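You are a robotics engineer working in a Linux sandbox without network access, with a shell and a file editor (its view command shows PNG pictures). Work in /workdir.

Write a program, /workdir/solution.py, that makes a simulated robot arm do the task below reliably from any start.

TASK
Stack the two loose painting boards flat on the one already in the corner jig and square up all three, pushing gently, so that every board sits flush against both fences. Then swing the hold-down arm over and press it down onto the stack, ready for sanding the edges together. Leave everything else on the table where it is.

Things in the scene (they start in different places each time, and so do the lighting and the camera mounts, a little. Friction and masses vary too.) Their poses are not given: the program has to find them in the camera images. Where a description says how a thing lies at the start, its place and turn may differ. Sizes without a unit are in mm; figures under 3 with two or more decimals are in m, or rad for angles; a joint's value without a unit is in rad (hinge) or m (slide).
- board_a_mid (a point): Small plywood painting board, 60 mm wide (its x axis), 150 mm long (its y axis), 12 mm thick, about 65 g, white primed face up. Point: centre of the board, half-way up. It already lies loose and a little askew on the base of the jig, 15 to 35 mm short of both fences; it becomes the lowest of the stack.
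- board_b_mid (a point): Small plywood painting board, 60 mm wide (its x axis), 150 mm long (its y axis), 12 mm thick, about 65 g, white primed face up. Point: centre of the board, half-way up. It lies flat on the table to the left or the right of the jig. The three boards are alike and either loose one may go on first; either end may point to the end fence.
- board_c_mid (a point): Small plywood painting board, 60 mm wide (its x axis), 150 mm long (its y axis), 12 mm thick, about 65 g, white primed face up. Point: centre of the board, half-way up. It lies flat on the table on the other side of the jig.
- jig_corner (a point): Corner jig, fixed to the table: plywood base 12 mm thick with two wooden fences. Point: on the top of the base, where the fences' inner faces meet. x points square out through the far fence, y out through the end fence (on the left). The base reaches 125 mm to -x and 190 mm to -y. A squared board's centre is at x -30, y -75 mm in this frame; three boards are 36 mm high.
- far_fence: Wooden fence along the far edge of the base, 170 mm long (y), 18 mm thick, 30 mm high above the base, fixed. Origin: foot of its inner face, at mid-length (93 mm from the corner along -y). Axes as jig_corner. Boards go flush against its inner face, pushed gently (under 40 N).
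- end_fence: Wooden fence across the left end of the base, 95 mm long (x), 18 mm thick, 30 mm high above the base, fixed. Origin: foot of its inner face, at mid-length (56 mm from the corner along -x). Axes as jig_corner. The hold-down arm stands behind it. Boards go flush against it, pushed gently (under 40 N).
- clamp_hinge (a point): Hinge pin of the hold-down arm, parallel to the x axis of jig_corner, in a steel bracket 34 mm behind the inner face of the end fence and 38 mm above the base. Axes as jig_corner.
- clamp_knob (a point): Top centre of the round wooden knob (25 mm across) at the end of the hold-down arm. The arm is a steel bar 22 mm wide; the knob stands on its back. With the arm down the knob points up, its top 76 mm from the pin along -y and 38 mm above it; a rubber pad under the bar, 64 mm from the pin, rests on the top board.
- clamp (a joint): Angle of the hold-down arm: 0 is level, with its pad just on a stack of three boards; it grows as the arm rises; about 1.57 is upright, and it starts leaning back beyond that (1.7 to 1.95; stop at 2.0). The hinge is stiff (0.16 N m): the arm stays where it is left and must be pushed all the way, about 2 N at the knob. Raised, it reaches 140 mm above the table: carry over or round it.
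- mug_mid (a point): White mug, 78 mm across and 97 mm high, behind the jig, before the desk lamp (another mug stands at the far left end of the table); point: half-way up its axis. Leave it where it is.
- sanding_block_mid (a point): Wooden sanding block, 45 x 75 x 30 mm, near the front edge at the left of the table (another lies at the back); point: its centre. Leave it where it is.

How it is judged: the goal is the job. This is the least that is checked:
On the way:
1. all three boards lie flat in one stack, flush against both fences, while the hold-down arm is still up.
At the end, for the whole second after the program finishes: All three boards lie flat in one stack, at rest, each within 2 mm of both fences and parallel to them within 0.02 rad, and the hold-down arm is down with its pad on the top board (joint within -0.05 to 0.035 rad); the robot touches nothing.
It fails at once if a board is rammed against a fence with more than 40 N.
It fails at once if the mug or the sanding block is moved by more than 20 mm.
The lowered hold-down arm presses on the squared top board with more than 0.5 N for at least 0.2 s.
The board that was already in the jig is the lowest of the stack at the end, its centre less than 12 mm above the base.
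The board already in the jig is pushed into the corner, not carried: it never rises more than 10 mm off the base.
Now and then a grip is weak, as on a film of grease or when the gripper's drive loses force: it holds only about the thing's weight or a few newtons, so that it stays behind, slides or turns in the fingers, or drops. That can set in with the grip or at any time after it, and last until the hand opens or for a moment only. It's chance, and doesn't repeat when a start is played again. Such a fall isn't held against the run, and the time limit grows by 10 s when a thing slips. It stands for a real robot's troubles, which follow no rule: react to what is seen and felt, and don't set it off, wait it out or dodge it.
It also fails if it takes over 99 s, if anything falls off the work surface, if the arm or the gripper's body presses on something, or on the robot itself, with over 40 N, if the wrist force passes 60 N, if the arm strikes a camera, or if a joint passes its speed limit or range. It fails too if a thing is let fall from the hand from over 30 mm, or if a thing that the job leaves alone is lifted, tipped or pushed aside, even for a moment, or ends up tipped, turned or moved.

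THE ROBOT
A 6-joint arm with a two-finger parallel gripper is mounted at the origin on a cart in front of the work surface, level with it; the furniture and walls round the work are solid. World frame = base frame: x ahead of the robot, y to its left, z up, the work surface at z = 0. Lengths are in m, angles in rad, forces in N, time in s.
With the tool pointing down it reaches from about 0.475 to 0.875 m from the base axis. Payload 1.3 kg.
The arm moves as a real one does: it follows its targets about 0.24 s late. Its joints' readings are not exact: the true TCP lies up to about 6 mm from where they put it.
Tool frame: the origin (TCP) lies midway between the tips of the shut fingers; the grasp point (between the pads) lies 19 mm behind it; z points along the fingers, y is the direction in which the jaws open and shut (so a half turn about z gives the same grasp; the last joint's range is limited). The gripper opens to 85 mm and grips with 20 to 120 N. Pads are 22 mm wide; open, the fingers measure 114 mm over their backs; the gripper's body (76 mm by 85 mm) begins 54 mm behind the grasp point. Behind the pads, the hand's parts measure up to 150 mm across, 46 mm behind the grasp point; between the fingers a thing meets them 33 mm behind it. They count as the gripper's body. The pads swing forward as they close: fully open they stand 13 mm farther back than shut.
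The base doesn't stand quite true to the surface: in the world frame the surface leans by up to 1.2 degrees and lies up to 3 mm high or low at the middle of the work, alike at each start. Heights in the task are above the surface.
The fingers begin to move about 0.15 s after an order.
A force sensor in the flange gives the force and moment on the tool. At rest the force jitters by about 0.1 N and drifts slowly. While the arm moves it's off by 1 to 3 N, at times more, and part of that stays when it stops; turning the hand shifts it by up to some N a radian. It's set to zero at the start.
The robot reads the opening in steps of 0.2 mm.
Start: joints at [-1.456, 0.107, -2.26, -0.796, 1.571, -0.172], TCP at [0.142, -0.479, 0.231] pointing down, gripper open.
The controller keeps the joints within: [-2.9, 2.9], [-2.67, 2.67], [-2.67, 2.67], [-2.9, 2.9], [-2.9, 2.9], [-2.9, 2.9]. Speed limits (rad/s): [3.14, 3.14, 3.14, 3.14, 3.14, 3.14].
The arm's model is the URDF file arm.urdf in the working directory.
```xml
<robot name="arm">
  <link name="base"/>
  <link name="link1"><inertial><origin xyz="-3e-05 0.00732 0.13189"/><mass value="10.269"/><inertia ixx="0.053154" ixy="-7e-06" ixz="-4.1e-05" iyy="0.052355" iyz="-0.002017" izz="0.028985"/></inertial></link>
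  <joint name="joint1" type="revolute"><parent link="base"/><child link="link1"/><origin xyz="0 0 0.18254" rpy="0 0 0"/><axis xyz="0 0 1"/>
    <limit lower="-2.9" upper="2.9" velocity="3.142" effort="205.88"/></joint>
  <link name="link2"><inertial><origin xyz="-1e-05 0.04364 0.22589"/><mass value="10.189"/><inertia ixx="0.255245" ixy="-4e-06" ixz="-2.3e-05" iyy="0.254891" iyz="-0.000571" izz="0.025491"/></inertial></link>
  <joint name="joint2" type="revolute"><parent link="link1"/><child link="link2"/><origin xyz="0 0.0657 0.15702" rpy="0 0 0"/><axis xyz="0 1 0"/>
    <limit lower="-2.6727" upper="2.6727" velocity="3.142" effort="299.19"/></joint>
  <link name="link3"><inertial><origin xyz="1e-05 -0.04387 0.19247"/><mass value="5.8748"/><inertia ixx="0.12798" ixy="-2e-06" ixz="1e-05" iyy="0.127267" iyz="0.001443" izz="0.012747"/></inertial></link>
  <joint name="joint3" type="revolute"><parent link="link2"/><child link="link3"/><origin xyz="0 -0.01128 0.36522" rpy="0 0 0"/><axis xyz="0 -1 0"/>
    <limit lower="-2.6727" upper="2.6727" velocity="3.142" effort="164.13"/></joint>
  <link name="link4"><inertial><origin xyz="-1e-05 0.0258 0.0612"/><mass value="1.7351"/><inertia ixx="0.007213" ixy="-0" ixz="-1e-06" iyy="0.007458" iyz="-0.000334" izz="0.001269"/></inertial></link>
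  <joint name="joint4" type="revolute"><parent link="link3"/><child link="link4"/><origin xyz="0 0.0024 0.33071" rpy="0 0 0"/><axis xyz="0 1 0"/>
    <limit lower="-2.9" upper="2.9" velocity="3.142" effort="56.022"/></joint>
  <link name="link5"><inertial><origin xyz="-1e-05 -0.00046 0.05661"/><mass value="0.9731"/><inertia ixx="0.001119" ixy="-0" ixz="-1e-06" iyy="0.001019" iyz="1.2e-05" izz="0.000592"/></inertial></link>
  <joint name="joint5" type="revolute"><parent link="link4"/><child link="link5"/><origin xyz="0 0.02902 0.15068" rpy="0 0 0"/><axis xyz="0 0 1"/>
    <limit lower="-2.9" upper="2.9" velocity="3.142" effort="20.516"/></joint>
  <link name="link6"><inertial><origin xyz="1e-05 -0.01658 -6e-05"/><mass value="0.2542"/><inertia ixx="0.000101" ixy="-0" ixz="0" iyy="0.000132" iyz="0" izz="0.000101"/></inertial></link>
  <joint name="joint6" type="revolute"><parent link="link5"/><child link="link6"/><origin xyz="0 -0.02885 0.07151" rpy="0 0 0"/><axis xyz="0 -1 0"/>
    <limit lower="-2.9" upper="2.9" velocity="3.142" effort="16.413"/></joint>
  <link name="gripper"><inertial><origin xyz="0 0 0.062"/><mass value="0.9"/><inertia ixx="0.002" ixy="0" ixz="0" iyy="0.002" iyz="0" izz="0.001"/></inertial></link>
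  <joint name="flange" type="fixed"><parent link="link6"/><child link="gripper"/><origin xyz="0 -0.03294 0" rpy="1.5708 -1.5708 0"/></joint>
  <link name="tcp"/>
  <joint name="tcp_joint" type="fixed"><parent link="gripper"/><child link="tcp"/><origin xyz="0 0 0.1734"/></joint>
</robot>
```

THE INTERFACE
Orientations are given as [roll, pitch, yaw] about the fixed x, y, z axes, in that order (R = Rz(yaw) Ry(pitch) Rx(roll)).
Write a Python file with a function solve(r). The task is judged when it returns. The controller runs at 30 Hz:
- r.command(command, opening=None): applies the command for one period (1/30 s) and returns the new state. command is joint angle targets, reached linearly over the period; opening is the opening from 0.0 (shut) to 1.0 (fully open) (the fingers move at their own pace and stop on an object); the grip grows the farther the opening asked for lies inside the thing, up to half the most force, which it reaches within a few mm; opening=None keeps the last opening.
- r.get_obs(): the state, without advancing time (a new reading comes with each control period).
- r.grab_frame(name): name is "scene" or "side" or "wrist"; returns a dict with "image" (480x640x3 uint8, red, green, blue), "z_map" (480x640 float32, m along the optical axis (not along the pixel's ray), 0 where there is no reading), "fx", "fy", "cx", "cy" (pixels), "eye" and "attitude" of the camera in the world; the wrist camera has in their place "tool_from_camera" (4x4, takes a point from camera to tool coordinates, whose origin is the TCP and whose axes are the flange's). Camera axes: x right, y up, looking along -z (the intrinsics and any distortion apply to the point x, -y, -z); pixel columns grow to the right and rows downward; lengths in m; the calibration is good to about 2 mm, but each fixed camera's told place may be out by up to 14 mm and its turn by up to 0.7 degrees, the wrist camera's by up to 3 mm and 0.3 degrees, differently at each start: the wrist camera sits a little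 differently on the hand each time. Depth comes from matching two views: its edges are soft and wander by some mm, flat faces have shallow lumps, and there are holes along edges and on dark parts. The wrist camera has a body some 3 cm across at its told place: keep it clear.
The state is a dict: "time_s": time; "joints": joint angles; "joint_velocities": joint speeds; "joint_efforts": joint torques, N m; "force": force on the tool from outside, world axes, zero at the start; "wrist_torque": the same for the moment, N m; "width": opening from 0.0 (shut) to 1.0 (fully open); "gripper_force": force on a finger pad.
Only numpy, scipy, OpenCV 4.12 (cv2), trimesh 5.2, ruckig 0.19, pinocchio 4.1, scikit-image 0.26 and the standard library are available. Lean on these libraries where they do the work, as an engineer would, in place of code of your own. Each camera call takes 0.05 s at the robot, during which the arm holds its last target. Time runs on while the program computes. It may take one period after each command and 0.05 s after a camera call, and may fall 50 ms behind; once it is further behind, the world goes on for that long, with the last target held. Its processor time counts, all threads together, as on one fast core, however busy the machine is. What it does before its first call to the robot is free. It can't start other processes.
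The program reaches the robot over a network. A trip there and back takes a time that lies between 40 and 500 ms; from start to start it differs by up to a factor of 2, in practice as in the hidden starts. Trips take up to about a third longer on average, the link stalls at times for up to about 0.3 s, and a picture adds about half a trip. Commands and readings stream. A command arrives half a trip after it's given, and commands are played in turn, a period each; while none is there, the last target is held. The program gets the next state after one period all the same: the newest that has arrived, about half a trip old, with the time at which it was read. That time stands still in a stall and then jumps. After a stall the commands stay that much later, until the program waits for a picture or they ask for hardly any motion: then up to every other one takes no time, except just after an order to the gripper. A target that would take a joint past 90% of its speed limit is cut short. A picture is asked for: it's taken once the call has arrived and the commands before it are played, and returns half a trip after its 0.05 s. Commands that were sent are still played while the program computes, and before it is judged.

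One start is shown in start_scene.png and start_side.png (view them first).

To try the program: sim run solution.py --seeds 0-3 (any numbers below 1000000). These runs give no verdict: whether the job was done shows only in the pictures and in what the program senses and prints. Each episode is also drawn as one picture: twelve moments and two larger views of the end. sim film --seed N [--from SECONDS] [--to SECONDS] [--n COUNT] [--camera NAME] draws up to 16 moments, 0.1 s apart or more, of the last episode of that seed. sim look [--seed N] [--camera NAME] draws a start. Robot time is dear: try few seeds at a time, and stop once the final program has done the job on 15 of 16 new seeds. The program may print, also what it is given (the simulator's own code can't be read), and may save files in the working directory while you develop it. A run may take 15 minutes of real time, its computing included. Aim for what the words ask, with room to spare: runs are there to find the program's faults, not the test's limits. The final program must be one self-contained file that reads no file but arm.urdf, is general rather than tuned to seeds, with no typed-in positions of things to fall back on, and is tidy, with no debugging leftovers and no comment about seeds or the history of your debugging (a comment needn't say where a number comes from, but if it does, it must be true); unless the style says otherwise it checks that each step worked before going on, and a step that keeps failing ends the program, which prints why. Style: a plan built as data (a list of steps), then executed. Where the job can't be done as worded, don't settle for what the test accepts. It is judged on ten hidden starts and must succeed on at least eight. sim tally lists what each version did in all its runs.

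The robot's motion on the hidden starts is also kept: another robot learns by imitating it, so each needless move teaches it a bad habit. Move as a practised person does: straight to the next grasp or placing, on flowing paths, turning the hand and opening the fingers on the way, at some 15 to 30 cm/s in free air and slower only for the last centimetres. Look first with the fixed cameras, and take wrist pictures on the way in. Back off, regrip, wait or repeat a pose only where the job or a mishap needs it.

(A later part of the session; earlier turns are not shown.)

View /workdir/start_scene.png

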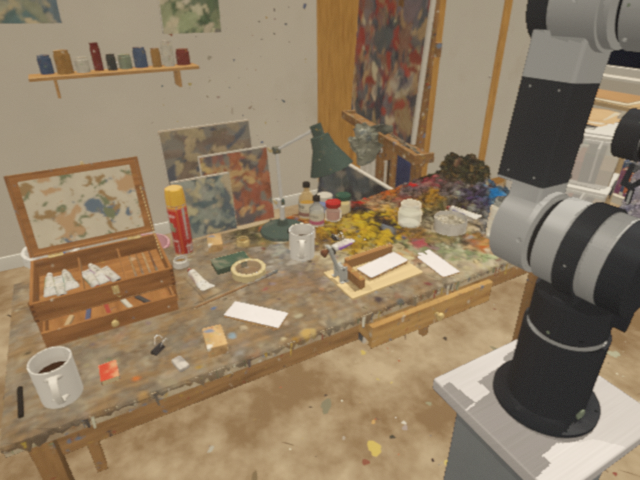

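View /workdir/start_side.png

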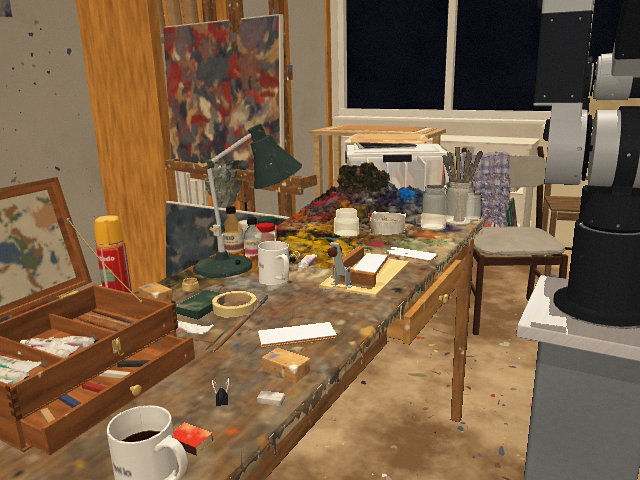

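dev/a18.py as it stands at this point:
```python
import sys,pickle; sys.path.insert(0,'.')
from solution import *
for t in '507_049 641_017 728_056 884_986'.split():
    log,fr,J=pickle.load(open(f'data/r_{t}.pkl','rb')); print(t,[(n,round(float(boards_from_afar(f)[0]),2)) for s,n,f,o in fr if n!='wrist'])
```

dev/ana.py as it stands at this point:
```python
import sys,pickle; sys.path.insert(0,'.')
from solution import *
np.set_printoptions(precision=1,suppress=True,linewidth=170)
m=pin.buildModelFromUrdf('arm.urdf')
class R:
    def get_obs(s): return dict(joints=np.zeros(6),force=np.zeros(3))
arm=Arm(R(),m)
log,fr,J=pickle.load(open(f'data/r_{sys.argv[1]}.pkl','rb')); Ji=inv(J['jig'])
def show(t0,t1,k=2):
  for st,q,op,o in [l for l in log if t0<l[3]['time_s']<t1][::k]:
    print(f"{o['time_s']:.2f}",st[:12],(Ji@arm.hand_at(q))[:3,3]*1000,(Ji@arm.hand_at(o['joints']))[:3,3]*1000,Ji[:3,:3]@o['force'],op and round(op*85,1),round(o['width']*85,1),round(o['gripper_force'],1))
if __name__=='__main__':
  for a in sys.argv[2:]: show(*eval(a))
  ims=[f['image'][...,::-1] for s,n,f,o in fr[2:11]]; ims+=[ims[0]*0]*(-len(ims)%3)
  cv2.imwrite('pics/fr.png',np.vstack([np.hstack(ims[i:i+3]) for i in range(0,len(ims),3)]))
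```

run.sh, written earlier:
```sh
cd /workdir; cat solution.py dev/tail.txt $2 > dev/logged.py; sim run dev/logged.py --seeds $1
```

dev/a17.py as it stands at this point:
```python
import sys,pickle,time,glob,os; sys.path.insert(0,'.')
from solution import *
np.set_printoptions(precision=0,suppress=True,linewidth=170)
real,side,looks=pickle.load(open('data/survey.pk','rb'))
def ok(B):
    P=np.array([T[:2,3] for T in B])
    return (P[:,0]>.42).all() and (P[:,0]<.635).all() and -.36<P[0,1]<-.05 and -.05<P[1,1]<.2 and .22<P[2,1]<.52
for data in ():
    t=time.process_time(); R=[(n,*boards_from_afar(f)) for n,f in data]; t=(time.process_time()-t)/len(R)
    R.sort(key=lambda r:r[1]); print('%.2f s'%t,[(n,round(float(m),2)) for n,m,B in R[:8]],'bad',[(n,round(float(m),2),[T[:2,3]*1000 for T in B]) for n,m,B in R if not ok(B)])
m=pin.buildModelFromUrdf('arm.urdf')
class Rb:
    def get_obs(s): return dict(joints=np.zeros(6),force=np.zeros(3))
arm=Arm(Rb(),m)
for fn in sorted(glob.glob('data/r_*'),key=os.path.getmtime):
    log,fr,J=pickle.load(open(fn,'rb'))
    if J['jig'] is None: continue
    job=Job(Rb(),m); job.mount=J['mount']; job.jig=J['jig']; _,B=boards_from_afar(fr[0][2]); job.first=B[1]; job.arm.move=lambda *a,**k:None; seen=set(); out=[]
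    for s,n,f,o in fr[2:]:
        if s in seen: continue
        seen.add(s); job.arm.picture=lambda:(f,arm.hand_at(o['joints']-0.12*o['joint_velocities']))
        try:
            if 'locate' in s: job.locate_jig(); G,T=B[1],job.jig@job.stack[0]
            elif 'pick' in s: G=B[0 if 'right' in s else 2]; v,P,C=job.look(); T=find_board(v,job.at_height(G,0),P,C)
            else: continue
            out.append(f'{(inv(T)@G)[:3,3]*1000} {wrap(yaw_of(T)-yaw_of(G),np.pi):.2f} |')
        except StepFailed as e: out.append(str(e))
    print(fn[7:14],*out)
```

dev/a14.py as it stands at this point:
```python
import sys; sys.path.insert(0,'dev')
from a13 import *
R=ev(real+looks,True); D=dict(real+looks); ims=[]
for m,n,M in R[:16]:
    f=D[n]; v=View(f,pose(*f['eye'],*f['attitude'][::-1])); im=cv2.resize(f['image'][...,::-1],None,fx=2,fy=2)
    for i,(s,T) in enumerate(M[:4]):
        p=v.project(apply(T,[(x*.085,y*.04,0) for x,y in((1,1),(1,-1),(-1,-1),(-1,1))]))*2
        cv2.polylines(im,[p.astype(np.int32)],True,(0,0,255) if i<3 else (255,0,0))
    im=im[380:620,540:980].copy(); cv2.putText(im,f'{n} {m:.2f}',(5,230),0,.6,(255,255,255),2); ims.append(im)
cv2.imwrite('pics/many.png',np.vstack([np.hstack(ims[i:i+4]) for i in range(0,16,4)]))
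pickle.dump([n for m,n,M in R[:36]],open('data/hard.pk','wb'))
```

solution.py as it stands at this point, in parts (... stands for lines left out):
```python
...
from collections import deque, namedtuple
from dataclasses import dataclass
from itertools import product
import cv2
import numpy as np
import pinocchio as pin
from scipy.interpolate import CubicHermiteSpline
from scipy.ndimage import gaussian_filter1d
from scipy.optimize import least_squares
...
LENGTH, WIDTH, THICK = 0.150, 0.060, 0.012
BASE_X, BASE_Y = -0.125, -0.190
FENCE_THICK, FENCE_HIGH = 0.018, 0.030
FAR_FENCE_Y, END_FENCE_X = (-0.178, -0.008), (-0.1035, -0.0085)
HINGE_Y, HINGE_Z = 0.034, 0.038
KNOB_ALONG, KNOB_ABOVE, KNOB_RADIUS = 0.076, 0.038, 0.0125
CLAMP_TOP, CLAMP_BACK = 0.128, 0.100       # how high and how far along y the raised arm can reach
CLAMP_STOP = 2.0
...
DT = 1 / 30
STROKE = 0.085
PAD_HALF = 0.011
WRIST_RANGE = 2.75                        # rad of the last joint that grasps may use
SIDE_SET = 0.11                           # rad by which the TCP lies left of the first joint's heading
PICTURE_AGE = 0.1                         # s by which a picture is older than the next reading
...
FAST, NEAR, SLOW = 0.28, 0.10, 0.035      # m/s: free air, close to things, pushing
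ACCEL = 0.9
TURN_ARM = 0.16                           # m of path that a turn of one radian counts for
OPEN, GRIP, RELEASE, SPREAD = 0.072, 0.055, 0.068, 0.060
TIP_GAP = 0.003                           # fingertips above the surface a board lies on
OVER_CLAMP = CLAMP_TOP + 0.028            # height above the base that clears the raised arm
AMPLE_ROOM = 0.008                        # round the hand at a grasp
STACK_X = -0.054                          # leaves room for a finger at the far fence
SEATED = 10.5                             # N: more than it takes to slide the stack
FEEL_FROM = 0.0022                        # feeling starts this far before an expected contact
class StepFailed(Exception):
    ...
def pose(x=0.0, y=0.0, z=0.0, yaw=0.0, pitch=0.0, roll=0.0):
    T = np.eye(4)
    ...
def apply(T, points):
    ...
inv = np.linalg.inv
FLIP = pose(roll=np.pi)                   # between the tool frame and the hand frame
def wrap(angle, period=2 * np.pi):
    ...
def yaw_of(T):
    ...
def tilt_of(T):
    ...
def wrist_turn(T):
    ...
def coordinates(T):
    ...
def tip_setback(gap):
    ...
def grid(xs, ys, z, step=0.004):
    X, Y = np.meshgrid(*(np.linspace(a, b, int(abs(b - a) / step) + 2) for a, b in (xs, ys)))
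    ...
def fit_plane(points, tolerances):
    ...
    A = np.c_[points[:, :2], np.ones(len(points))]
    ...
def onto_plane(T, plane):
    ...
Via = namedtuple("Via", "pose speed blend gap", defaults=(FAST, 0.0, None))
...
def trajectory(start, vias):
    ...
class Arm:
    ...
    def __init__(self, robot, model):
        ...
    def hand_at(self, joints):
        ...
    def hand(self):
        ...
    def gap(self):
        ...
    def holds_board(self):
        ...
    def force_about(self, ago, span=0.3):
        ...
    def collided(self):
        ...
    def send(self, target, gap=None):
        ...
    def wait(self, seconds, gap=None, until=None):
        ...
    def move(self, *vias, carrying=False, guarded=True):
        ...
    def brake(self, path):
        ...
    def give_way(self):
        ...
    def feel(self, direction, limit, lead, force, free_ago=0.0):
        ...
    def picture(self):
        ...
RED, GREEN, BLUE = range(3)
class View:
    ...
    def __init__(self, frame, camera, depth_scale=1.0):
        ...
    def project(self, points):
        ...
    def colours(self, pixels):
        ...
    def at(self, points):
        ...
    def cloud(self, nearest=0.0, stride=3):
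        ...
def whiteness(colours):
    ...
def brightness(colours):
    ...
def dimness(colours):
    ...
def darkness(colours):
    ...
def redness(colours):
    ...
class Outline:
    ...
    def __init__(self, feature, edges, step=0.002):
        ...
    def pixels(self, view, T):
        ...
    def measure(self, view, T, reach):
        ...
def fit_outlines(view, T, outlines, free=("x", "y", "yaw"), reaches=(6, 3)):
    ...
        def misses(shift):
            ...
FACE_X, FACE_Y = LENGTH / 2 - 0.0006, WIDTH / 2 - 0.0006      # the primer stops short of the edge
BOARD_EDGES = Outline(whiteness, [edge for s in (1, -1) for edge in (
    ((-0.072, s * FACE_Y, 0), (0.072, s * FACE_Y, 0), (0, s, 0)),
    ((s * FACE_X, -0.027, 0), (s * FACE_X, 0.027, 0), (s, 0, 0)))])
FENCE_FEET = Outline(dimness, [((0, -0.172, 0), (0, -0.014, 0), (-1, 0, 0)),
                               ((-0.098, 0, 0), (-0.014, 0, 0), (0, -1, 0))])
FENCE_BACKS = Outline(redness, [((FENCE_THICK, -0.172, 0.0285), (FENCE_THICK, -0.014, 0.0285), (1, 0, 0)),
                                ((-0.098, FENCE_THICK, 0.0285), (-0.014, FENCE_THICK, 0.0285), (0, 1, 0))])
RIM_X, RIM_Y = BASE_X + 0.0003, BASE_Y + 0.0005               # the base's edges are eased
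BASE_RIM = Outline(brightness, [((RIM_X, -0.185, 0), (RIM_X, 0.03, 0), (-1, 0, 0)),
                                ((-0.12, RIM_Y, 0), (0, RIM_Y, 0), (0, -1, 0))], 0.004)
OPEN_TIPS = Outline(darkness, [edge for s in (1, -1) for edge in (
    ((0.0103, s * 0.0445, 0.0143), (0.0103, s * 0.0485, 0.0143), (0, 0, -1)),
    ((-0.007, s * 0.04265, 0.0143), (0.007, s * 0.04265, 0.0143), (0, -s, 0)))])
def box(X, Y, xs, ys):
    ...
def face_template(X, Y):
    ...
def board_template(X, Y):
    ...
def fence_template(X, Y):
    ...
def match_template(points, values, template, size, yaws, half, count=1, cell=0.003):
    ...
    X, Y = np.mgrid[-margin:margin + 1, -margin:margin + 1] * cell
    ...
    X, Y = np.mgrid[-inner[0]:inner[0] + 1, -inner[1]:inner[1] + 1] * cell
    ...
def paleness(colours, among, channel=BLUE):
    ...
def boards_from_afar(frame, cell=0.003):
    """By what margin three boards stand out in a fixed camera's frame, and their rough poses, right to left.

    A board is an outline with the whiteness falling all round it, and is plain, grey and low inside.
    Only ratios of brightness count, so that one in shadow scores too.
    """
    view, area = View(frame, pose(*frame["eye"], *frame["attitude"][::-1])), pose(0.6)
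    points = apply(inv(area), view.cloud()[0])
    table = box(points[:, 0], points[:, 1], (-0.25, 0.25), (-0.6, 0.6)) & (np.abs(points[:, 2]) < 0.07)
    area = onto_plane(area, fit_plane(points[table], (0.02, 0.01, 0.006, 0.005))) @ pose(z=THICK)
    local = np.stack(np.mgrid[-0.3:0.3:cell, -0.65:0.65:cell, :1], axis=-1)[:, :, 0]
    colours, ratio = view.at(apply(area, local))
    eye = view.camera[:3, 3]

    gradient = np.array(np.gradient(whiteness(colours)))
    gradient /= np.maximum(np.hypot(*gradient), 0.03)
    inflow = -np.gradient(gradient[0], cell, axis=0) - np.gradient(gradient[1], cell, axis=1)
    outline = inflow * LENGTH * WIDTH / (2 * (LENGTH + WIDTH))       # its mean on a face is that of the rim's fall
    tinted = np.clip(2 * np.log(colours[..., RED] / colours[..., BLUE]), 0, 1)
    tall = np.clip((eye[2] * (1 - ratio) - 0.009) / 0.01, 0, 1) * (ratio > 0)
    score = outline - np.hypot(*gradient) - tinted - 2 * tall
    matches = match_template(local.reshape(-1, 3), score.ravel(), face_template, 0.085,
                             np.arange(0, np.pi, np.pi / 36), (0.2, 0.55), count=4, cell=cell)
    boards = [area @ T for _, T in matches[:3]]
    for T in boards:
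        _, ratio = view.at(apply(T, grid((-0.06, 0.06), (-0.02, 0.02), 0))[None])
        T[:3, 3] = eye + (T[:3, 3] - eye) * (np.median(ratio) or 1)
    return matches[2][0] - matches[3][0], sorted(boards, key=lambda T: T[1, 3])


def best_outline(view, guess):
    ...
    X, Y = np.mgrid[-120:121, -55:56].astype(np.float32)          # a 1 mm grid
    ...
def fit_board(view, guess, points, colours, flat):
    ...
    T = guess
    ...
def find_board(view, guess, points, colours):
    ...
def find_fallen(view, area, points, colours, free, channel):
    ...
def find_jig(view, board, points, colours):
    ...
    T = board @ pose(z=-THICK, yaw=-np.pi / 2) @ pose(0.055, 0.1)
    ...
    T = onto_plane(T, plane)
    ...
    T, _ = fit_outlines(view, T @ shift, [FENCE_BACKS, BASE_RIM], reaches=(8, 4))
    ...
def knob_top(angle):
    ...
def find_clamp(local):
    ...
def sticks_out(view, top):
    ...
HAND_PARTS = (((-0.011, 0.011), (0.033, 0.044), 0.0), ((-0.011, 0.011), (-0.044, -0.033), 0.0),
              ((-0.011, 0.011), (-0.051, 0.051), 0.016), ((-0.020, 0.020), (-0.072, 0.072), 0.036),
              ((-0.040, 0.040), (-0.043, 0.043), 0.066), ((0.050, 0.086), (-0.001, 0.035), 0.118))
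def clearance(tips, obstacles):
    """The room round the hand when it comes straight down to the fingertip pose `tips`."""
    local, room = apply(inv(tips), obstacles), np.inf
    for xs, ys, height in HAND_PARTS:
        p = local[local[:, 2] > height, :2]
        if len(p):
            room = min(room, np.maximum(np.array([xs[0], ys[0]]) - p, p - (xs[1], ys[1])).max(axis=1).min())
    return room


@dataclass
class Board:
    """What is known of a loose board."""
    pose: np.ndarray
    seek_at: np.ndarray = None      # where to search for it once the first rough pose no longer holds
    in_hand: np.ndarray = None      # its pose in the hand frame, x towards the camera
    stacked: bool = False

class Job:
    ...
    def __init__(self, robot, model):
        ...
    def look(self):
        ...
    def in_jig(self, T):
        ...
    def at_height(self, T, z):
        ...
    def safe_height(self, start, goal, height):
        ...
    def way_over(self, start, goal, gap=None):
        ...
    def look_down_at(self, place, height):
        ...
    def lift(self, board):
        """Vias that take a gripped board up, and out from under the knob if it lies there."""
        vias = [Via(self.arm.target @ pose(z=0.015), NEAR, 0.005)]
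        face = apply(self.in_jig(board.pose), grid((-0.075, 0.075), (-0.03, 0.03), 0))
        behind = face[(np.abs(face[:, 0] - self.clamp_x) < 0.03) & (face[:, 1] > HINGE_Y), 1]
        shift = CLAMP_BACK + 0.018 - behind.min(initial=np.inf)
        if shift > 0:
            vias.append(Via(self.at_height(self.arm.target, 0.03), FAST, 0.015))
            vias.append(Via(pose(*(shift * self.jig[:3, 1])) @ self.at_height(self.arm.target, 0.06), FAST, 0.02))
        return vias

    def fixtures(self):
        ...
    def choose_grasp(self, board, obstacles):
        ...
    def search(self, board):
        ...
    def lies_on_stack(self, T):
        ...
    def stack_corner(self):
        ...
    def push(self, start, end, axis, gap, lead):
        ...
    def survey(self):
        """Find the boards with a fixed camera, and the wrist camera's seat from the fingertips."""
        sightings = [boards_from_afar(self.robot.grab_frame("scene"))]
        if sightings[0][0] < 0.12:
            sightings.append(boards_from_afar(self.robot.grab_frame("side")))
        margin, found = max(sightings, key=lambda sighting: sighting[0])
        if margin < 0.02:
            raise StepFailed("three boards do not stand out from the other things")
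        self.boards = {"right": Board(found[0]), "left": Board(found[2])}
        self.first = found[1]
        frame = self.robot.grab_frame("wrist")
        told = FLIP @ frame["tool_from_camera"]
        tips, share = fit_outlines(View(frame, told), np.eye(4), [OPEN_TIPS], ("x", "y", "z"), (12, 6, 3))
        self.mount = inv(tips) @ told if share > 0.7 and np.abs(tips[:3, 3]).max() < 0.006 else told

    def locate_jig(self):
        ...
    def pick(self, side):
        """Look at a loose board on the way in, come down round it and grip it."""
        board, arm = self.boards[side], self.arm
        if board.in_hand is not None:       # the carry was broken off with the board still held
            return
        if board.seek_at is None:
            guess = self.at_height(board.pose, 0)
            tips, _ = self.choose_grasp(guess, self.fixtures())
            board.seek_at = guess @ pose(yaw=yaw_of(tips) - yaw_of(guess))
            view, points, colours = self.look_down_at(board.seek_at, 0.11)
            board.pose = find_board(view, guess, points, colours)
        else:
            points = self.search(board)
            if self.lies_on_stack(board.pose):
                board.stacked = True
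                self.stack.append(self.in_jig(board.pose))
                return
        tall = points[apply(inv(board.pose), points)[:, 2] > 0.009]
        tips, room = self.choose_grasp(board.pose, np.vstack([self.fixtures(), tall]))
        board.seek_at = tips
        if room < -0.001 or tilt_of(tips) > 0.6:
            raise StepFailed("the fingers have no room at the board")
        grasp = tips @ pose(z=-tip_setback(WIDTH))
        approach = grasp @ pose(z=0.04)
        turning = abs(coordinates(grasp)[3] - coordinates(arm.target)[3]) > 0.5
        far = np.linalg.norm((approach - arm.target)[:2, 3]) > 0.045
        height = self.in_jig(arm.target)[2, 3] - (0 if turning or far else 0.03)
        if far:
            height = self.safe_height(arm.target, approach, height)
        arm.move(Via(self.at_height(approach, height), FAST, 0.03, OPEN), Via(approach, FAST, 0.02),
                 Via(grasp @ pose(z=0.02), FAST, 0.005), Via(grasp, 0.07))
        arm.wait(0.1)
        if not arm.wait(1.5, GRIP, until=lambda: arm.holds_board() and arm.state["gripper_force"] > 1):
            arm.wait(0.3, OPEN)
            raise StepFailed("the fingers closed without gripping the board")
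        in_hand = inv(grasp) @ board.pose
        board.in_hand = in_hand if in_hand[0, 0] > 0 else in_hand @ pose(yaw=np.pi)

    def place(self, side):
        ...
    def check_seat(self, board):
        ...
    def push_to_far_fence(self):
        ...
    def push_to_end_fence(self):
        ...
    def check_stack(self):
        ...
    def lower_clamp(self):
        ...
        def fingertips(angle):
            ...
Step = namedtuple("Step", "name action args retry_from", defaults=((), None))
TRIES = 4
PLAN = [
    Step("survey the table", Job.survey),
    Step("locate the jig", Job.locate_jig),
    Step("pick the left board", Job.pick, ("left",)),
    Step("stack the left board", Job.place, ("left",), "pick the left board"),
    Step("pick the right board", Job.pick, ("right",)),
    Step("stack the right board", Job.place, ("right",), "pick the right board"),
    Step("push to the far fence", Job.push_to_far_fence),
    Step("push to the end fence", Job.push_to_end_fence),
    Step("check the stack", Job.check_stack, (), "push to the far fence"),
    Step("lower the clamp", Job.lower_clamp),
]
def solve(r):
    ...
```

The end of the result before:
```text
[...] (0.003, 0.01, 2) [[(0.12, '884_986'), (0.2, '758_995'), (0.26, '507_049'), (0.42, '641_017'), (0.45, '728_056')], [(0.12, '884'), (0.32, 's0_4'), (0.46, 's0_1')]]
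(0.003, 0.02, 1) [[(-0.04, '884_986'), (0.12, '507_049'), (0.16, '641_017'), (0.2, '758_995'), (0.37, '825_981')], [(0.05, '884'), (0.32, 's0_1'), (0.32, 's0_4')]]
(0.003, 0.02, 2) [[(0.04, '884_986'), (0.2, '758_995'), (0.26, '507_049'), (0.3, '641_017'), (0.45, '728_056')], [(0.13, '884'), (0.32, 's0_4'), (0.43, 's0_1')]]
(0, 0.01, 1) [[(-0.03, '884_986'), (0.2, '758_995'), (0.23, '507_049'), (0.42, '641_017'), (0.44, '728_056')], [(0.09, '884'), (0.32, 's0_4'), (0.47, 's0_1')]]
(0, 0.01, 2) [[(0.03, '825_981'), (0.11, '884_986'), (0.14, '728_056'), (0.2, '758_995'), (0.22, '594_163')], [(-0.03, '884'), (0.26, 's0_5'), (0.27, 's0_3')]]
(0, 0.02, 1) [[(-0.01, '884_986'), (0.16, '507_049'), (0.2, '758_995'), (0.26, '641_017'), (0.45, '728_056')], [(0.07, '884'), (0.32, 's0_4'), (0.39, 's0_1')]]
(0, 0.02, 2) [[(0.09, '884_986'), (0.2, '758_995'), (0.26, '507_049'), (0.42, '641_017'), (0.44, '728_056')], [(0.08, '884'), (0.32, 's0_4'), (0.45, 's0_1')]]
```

```bash
cd /workdir && sed -i 's/(eye\[2\] \* (1 - ratio) - 0.009)/(eye[2] * (1 - ratio) - 0.004)/; s/if sightings\[0\]\[0\] < 0.12:/if sightings[0][0] < 0.15:/' solution.py && python dev/a18.py && sed -i 's/^for data in ():/for data in (real,side,looks):/; /^m=pin/,$d' dev/a17.py && python dev/a17.py && awk 'length>120' solution.py && sim run solution.py --seeds 300-307 | grep -v drawn; sim tally | tail -1
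```

```text
507_049 [('scene', 0.26)]
641_017 [('scene', 0.42)]
728_056 [('scene', 0.45)]
884_986 [('scene', 0.1), ('side', 0.14)]
0.13 s [('758_995', 0.2), ('507_049', 0.26), ('825_981', 0.57), ('782_250', 0.63), ('594_163', 0.63), ('s0_4', 0.63), ('831_169', 0.74), ('551_101', 0.74)] bad []
0.13 s [('s0_4', 0.32), ('s0_1', 0.47), ('s0_0', 0.52), ('s0_3', 0.53), ('s0_5', 0.58), ('s0_2', 0.59)] bad []
0.12 s [('look99', 0.33), ('look124', 0.39), ('look51', 0.42), ('look111', 0.44), ('look115', 0.48), ('look62', 0.5), ('look37', 0.51), ('look60', 0.54)] bad [('look111', 0.44, [array([563.,  -7.]), array([765., 159.]), array([498., 328.])])]
seed 300: ran (40.36 s, 0.06 s of it while the program computed)
  peaks (forces smoothed over 0.04 s; joint_speed as a share of its limit): {'wrist_N': 21.28, 'joint_speed': 0.53}
  printed:
    Done: the stack is square and clamped.
seed 301: ran (37.64 s, 0.06 s of it while the program computed)
  peaks (forces smoothed over 0.04 s; joint_speed as a share of its limit): {'wrist_N': 15.63, 'joint_speed': 0.55}
  printed:
    Done: the stack is square and clamped.
seed 302: ran (41.02 s, 0.11 s of it while the program computed)
  peaks (forces smoothed over 0.04 s; joint_speed as a share of its limit): {'wrist_N': 17.38, 'joint_speed': 0.53}
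  printed:
    Done: the stack is square and clamped.
seed 303: ran (39.43 s, 0.06 s of it while the program computed)
  peaks (forces smoothed over 0.04 s; joint_speed as a share of its limit): {'wrist_N': 16.62, 'joint_speed': 0.53}
  printed:
    Done: the stack is square and clamped.
seed 304: ran (40.37 s)
  peaks (forces smoothed over 0.04 s; joint_speed as a share of its limit): {'wrist_N': 17.01, 'joint_speed': 0.54}
  printed:
    Done: the stack is square and clamped.
seed 305: ran (42.97 s, 0.06 s of it while the program computed)
  peaks (forces smoothed over 0.04 s; joint_speed as a share of its limit): {'wrist_N': 19.35, 'joint_speed': 0.54}
  printed:
    Could not stack the right board: the board slipped out of the fingers. Trying again.
    Done: the stack is square and clamped.
seed 306: ran (39.88 s, 0.07 s of it while the program computed)
  peaks (forces smoothed over 0.04 s; joint_speed as a share of its limit): {'wrist_N': 16.46, 'joint_speed': 0.55}
  printed:
    Done: the stack is square and clamped.
seed 307: ran (41.15 s, 0.07 s of it while the program computed)
  peaks (forces smoothed over 0.04 s; joint_speed as a share of its limit): {'wrist_N': 16.5, 'joint_speed': 0.54}
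  printed:
    Done: the stack is square and clamped.
8 run
version 15, solution.py as it stands: 8 runs, on seeds 300-307; peak wrist force 21 N, highest fall 0 mm, largest shift of a thing to be left alone 1 mm
```

```bash
cd /workdir && python - <<'E'
import cv2,glob,numpy as np
top=[];end=[]
for s in range(300,308):
    im=cv2.imread(glob.glob(f'pics/film_*_{s}.png')[0])
    a=cv2.resize(im[100:190,70:240],None,fx=2.5,fy=2.5,interpolation=cv2.INTER_CUBIC); b=cv2.resize(im[550:640,970:1140],None,fx=2.5,fy=2.5,interpolation=cv2.INTER_CUBIC)
    w=im[675:1000,110:535].copy(); cv2.putText(a,str(s),(5,20),0,.7,(255,255,255),2)
    top.append(np.vstack([a,b,w]))
cv2.imwrite('pics/many.png',np.vstack([np.hstack(top[:4]),np.hstack(top[4:])]))
E
sim tally --help
```

View /workdir/pics/many.png

```text
usage: sim tally [-h] [program]

positional arguments:
  program

options:
  -h, --help  show this help message and exit
```

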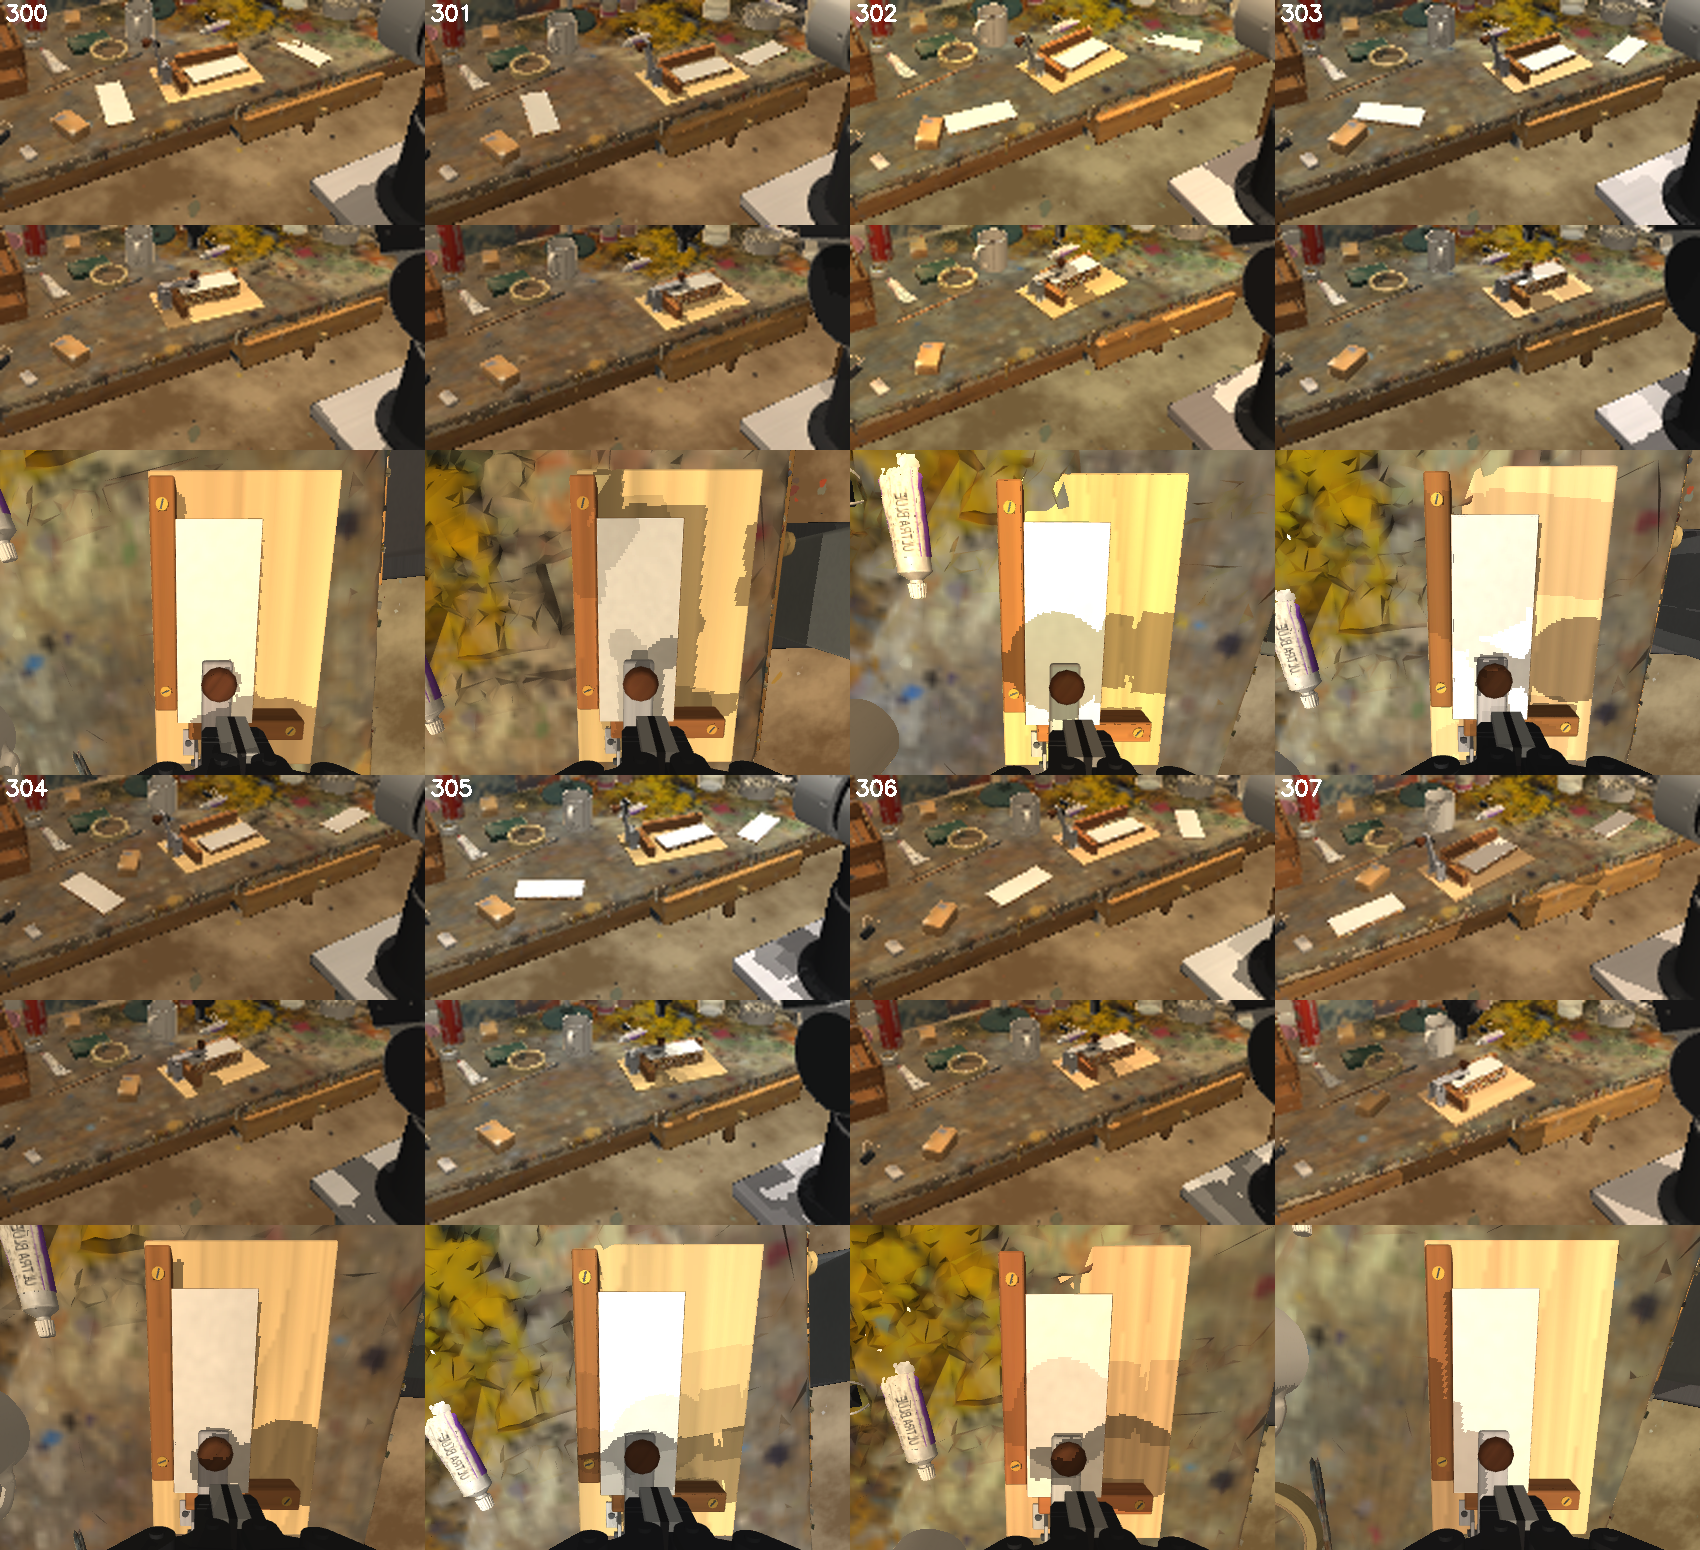

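```bash
cd /workdir && sh dev/run.sh 302 | tee /tmp/o | head -12; sim tally | tail -2; t=$(awk '/tag/{print $2}' /tmp/o); python dev/ana.py $t 7.4,9.8,2
```

View /workdir/pics/fr.png

```text
seed 302: ran (40.98 s, 0.06 s of it while the program computed)
  peaks (forces smoothed over 0.04 s; joint_speed as a share of its limit): {'wrist_N': 19.98, 'joint_speed': 0.53}
  printed:
        0.0 survey the table: 
        0.0 locate the jig: jig [0.5976 0.1913 0.0113] 0.159 n [ 0.0031 -0.0083] A [-0.051  -0.0956] 0.114 clamp -0.0301
        4.4 pick the left board: [0.4717 0.4037 0.013 ] 1.46 tilt 0.000 inhand [0.     0.     0.0142] room 0.0646
        feel err mm -0.95 dt 1.22 F [-1.9 -0.1  2.9] grip 64.4 57.7
        8.4 stack the left board: inhand [ 0.     -0.      0.0128]
       13.4 pick the right board: [ 0.5127 -0.1606  0.0078] 0.68 tilt 0.000 inhand [0.     0.     0.0142] room 0.0692
        feel err mm -0.84 dt 1.46 F [-4.7 -0.3  7.8] grip 65.0 57.9
       17.5 stack the right board: inhand [-0.     -0.      0.0131]
        feel err mm -0.21 dt 1.43 F [-12.8  -1.6   8.2] grip 6.2 60.0
version 15, solution.py as it stands: 8 runs, on seeds 300-307; peak wrist force 21 N, highest fall 0 mm, largest shift of a thing to be left alone 1 mm
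version 16, dev/logged.py: 1 runs, on seeds 302; peak wrist force 20 N, highest fall 0 mm, largest shift of a thing to be left alone 1 mm
7.41 pick the lef [-90.7 229.6  26.3] [-96.3 212.4 101. ] [-3.4  0.1  0.7] None 72.0 0.0
7.47 pick the lef [-90.7 229.6  14.5] [-94.3 217.   94. ] [-2.2  2.1  0.2] None 72.0 0.0
7.51 pick the lef [-90.7 229.6   6.5] [-92.9 220.3  87.4] [-1.9  1.4  1.2] None 72.0 0.0
7.61 pick the lef [-90.7 229.6   1.2] [-90.9 226.   66.2] [-1.6  1.   1.2] None 72.0 0.0
7.67 pick the lef [-90.7 229.6  -3.5] [-90.9 227.7  49.9] [-1.1 -0.   0.6] None 72.0 0.0
7.74 pick the lef [-90.7 229.6  -8.2] [-91.3 228.5  34.7] [-3.   1.9  1. ] None 72.0 0.0
7.81 pick the lef [-90.7 229.6 -12.3] [-91.6 228.8  22. ] [-2.2  1.7 -0.7] None 72.0 0.0
7.87 pick the lef [-90.7 229.6 -14.3] [-91.7 229.   13.3] [-3.5  0.9  0.4] None 72.0 0.0
7.92 pick the lef [-90.7 229.6 -14.7] [-91.6 229.3   6.6] [-2.6  1.7 -0.6] None 72.0 0.0
8.01 pick the lef [-90.7 229.6 -14.7] [-91.3 229.5  -0.8] [-2.   1.4 -0.6] None 72.0 0.0
8.07 pick the lef [-90.7 229.6 -14.7] [-91.  229.6  -5.5] [-2.1  0.5 -0.6] 55.0 72.0 0.0
8.14 pick the lef [-90.7 229.6 -14.7] [-90.9 229.6  -9.1] [-2.5  1.9 -0.5] 55.0 72.0 0.0
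8.21 pick the lef [-90.7 229.6 -14.7] [-90.9 229.6 -11.5] [-2.4  1.2 -0. ] 55.0 72.0 0.0
8.26 pick the lef [-90.7 229.6 -14.7] [-90.8 229.7 -12.4] [-2.2  1.7 -0.1] 55.0 72.0 0.0
8.34 pick the lef [-90.7 229.6 -14.7] [-90.4 229.8 -13. ] [-1.9  1.7  0.1] 55.0 70.6 0.0
8.40 pick the lef [-90.7 229.6 -14.7] [-90.3 229.9 -13.3] [-2.   1.6  0.3] 55.0 62.7 0.0
8.47 stack the le [-90.7 229.6 -14.6] [-89.7 230.2 -12.7] [-2.   1.1 -1. ] None 57.7 64.1
8.54 stack the le [-90.7 229.6 -13.5] [-89.4 230.3 -12.8] [-3.4  1.1  3.2] None 57.7 64.4
8.61 stack the le [-90.7 229.6  -9.7] [-89.4 230.4 -12.8] [-4.5  0.1  7.1] None 57.7 64.9
8.67 stack the le [-90.7 229.6  -3.5] [-89.4 230.4 -12.8] [-5.3 -0.2  9.3] None 57.7 65.1
8.73 stack the le [-90.7 229.6   4. ] [-89.5 230.3 -12.8] [-4.9 -0.7  9.1] None 57.7 65.1
8.78 stack the le [-90.7 229.6  14.5] [-89.4 230.3 -12.8] [-5.  -0.2  9. ] None 57.7 65.1
8.87 stack the le [-90.7 229.6  28.7] [-89.9 230.1 -12.7] [-2.   1.  -1.4] None 57.7 64.0
8.93 stack the le [-90.7 229.6  46.2] [-91.3 229.5 -11.2] [-1.3  2.1 -2. ] None 57.7 64.1
9.01 stack the le [-90.7 229.6  64.7] [-91.5 229.5  -5.6] [-2.8  0.8 -1.8] None 57.7 64.1
9.07 stack the le [-90.7 229.6  83.4] [-91.2 229.6   2.2] [-1.9  1.4 -1.7] None 57.7 64.1
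9.14 stack the le [-90.7 229.6 102. ] [-91.2 229.8  12.2] [-2.3  1.1 -0.9] None 57.7 64.1
9.19 stack the le [-90.7 229.6 120.3] [-91.2 229.9  21.4] [-2.5  2.1 -1.6] None 57.7 64.1
9.28 stack the le [-90.5 227.6 136.1] [-90.8 230.2  40.2] [-4.   0.5 -1.4] None 57.7 64.1
9.34 stack the le [-89.7 220.7 147.5] [-90.4 230.6  57.3] [-3.7  1.3 -2. ] None 57.7 64.1
9.40 stack the le [-88.4 209.2 154.2] [-90.1 230.8  72.9] [-2.4  1.3 -1. ] None 57.7 64.1
9.47 stack the le [-86.6 193.3 156. ] [-89.8 231.   93.4] [-2.6  1.8 -0.5] None 57.7 64.1
9.54 stack the le [-84.6 175.2 156. ] [-89.5 230.5 111.1] [-2.   3.5 -1.1] None 57.7 64.1
9.61 stack the le [-82.5 156.9 156. ] [-88.9 227.9 127.1] [-2.4  2.4  1.1] None 57.7 64.1
9.64 stack the le [-80.4 138.5 156. ] [-88.5 225.4 134. ] [-1.8  2.5  1.8] None 57.7 64.1
9.74 stack the le [-78.3 120.1 156. ] [-87.  212.  148.3] [-2.   3.  -0.2] None 57.7 64.1
```

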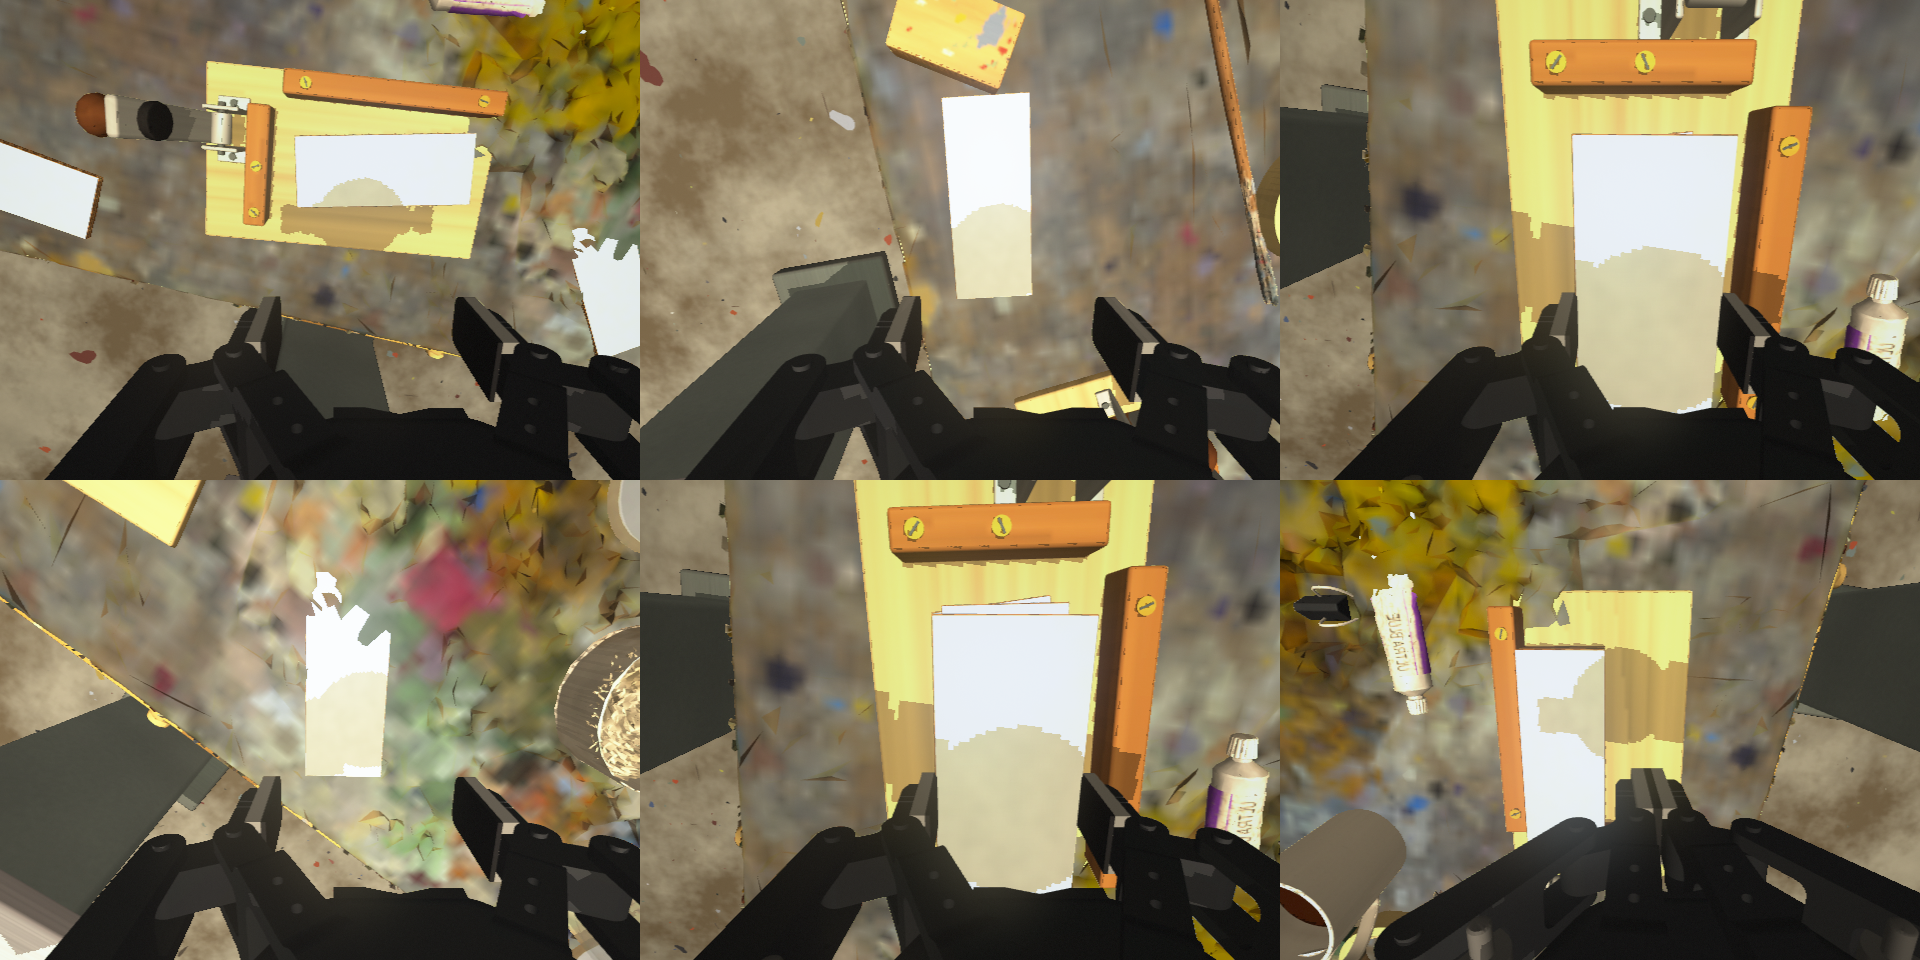

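```bash
cd /workdir && python - <<'E'
s=open('solution.py').read()
def rep(o,n):
    global s
    assert s.count(o)==1,o
    s=s.replace(o,n)
rep('''@dataclass
class Board:''','''def step_aside(board, obstacles):
    """A small shift that takes a board away from whatever all but touches it."""
    local, half = apply(inv(board), obstacles)[:, :2], np.array([LENGTH, WIDTH]) / 2
    beyond = local - np.clip(local, -half, half)
    away = -beyond[np.linalg.norm(beyond, axis=1) < 0.012].sum(axis=0)
    return board[:3, :2] @ away * 0.008 / max(np.linalg.norm(away), 0.03)


@dataclass
class Board:''')
rep('''    stacked: bool = False
''','''    aside: np.ndarray = None        # the shift to make as it is lifted
    stacked: bool = False
''')
rep('''        """Vias that take a gripped board up, and out from under the knob if it lies there."""
        vias = [Via(self.arm.target @ pose(z=0.015), NEAR, 0.005)]
''','''        """Vias that take a gripped board up, off its neighbours, and out from under the knob if it lies there."""
        up = pose(*board.aside) @ self.arm.target @ pose(z=0.015)
        vias = [Via(up, NEAR, 0.005)]
''')
rep("Via(self.at_height(self.arm.target, 0.03), FAST, 0.015)","Via(self.at_height(up, 0.03), FAST, 0.015)")
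rep("@ self.at_height(self.arm.target, 0.06), FAST, 0.02)","@ self.at_height(up, 0.06), FAST, 0.02)")
rep("        board.seek_at = tips\n","        board.seek_at, board.aside = tips, step_aside(board.pose, tall)\n")
open('solution.py','w').write(s)
E
awk 'length>120' solution.py
cat > dev/a21.py <<'E'
import sys,pickle,glob,os; sys.path.insert(0,'.')
from solution import *
np.set_printoptions(precision=1,suppress=True)
m=pin.buildModelFromUrdf('arm.urdf')
class Rb:
    def get_obs(s): return dict(joints=np.zeros(6),force=np.zeros(3))
arm=Arm(Rb(),m)
for fn in sorted(glob.glob('data/r_*'),key=os.path.getmtime):
    log,fr,J=pickle.load(open(fn,'rb'))
    job=Job(Rb(),m); job.mount=J['mount']; job.jig=J['jig']; _,B=boards_from_afar(fr[0][2]); seen=set(); out=[]
    for s,n,f,o in fr[2:]:
        if s in seen or 'pick' not in s: continue
        seen.add(s); job.arm.picture=lambda:(f,arm.hand_at(o['joints']-0.12*o['joint_velocities']))
        v,P,C=job.look(); T=find_board(v,job.at_height(B[0 if 'right' in s else 2],0),P,C)
        out.append(step_aside(T,P[apply(inv(T),P)[:,2]>.009])*1000)
    print(fn[7:14],*out)
E
python dev/a21.py
```

```text
699_885 [1.3 7.9 0.1] [0. 0. 0.]
502_092 [0. 0. 0.] [0. 0. 0.]
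592_212 [0. 0. 0.] [0. 0. 0.]
594_163 [0. 0. 0.] [0. 0. 0.]
650_080 [0. 0. 0.] [0. 0. 0.]
771_946 [0. 0. 0.] [0. 0. 0.]
782_250 [0. 0. 0.] [0. 0. 0.]
859_018 [0. 0. 0.] [0. 0. 0.]
503_229 [0. 0. 0.] [0. 0. 0.]
802_126 [0. 0. 0.] [0. 0. 0.]
831_169 [0. 0. 0.]
841_142 [0. 0. 0.] [0. 0. 0.]
666_105 [0. 0. 0.] [0. 0. 0.]
911_030 [ 0.9 -8.  -0.1] [0. 0. 0.]
578_041 [0. 0. 0.] [0. 0. 0.]
709_899 [0. 0. 0.] [0. 0. 0.]
692_126 [0. 0. 0.] [0. 0. 0.]
551_101 [0. 0. 0.] [0. 0. 0.]
825_981 [0. 0. 0.] [0. 0. 0.]
671_921 [ 4.2 -6.8 -0.1] [0. 0. 0.]
625_041 [0. 0. 0.] [0. 0. 0.]
758_995 [0. 0. 0.] [-5.3  5.9  0.1]
641_017 [0. 0. 0.] [0. 0. 0.]
728_056 [0. 0. 0.] [0. 0. 0.]
507_049 [0. 0. 0.] [0. 0. 0.]
884_986 [0. 0. 0.] [0. 0. 0.]
577_095 [-0.9 -7.9 -0.1] [0. 0. 0.]
```

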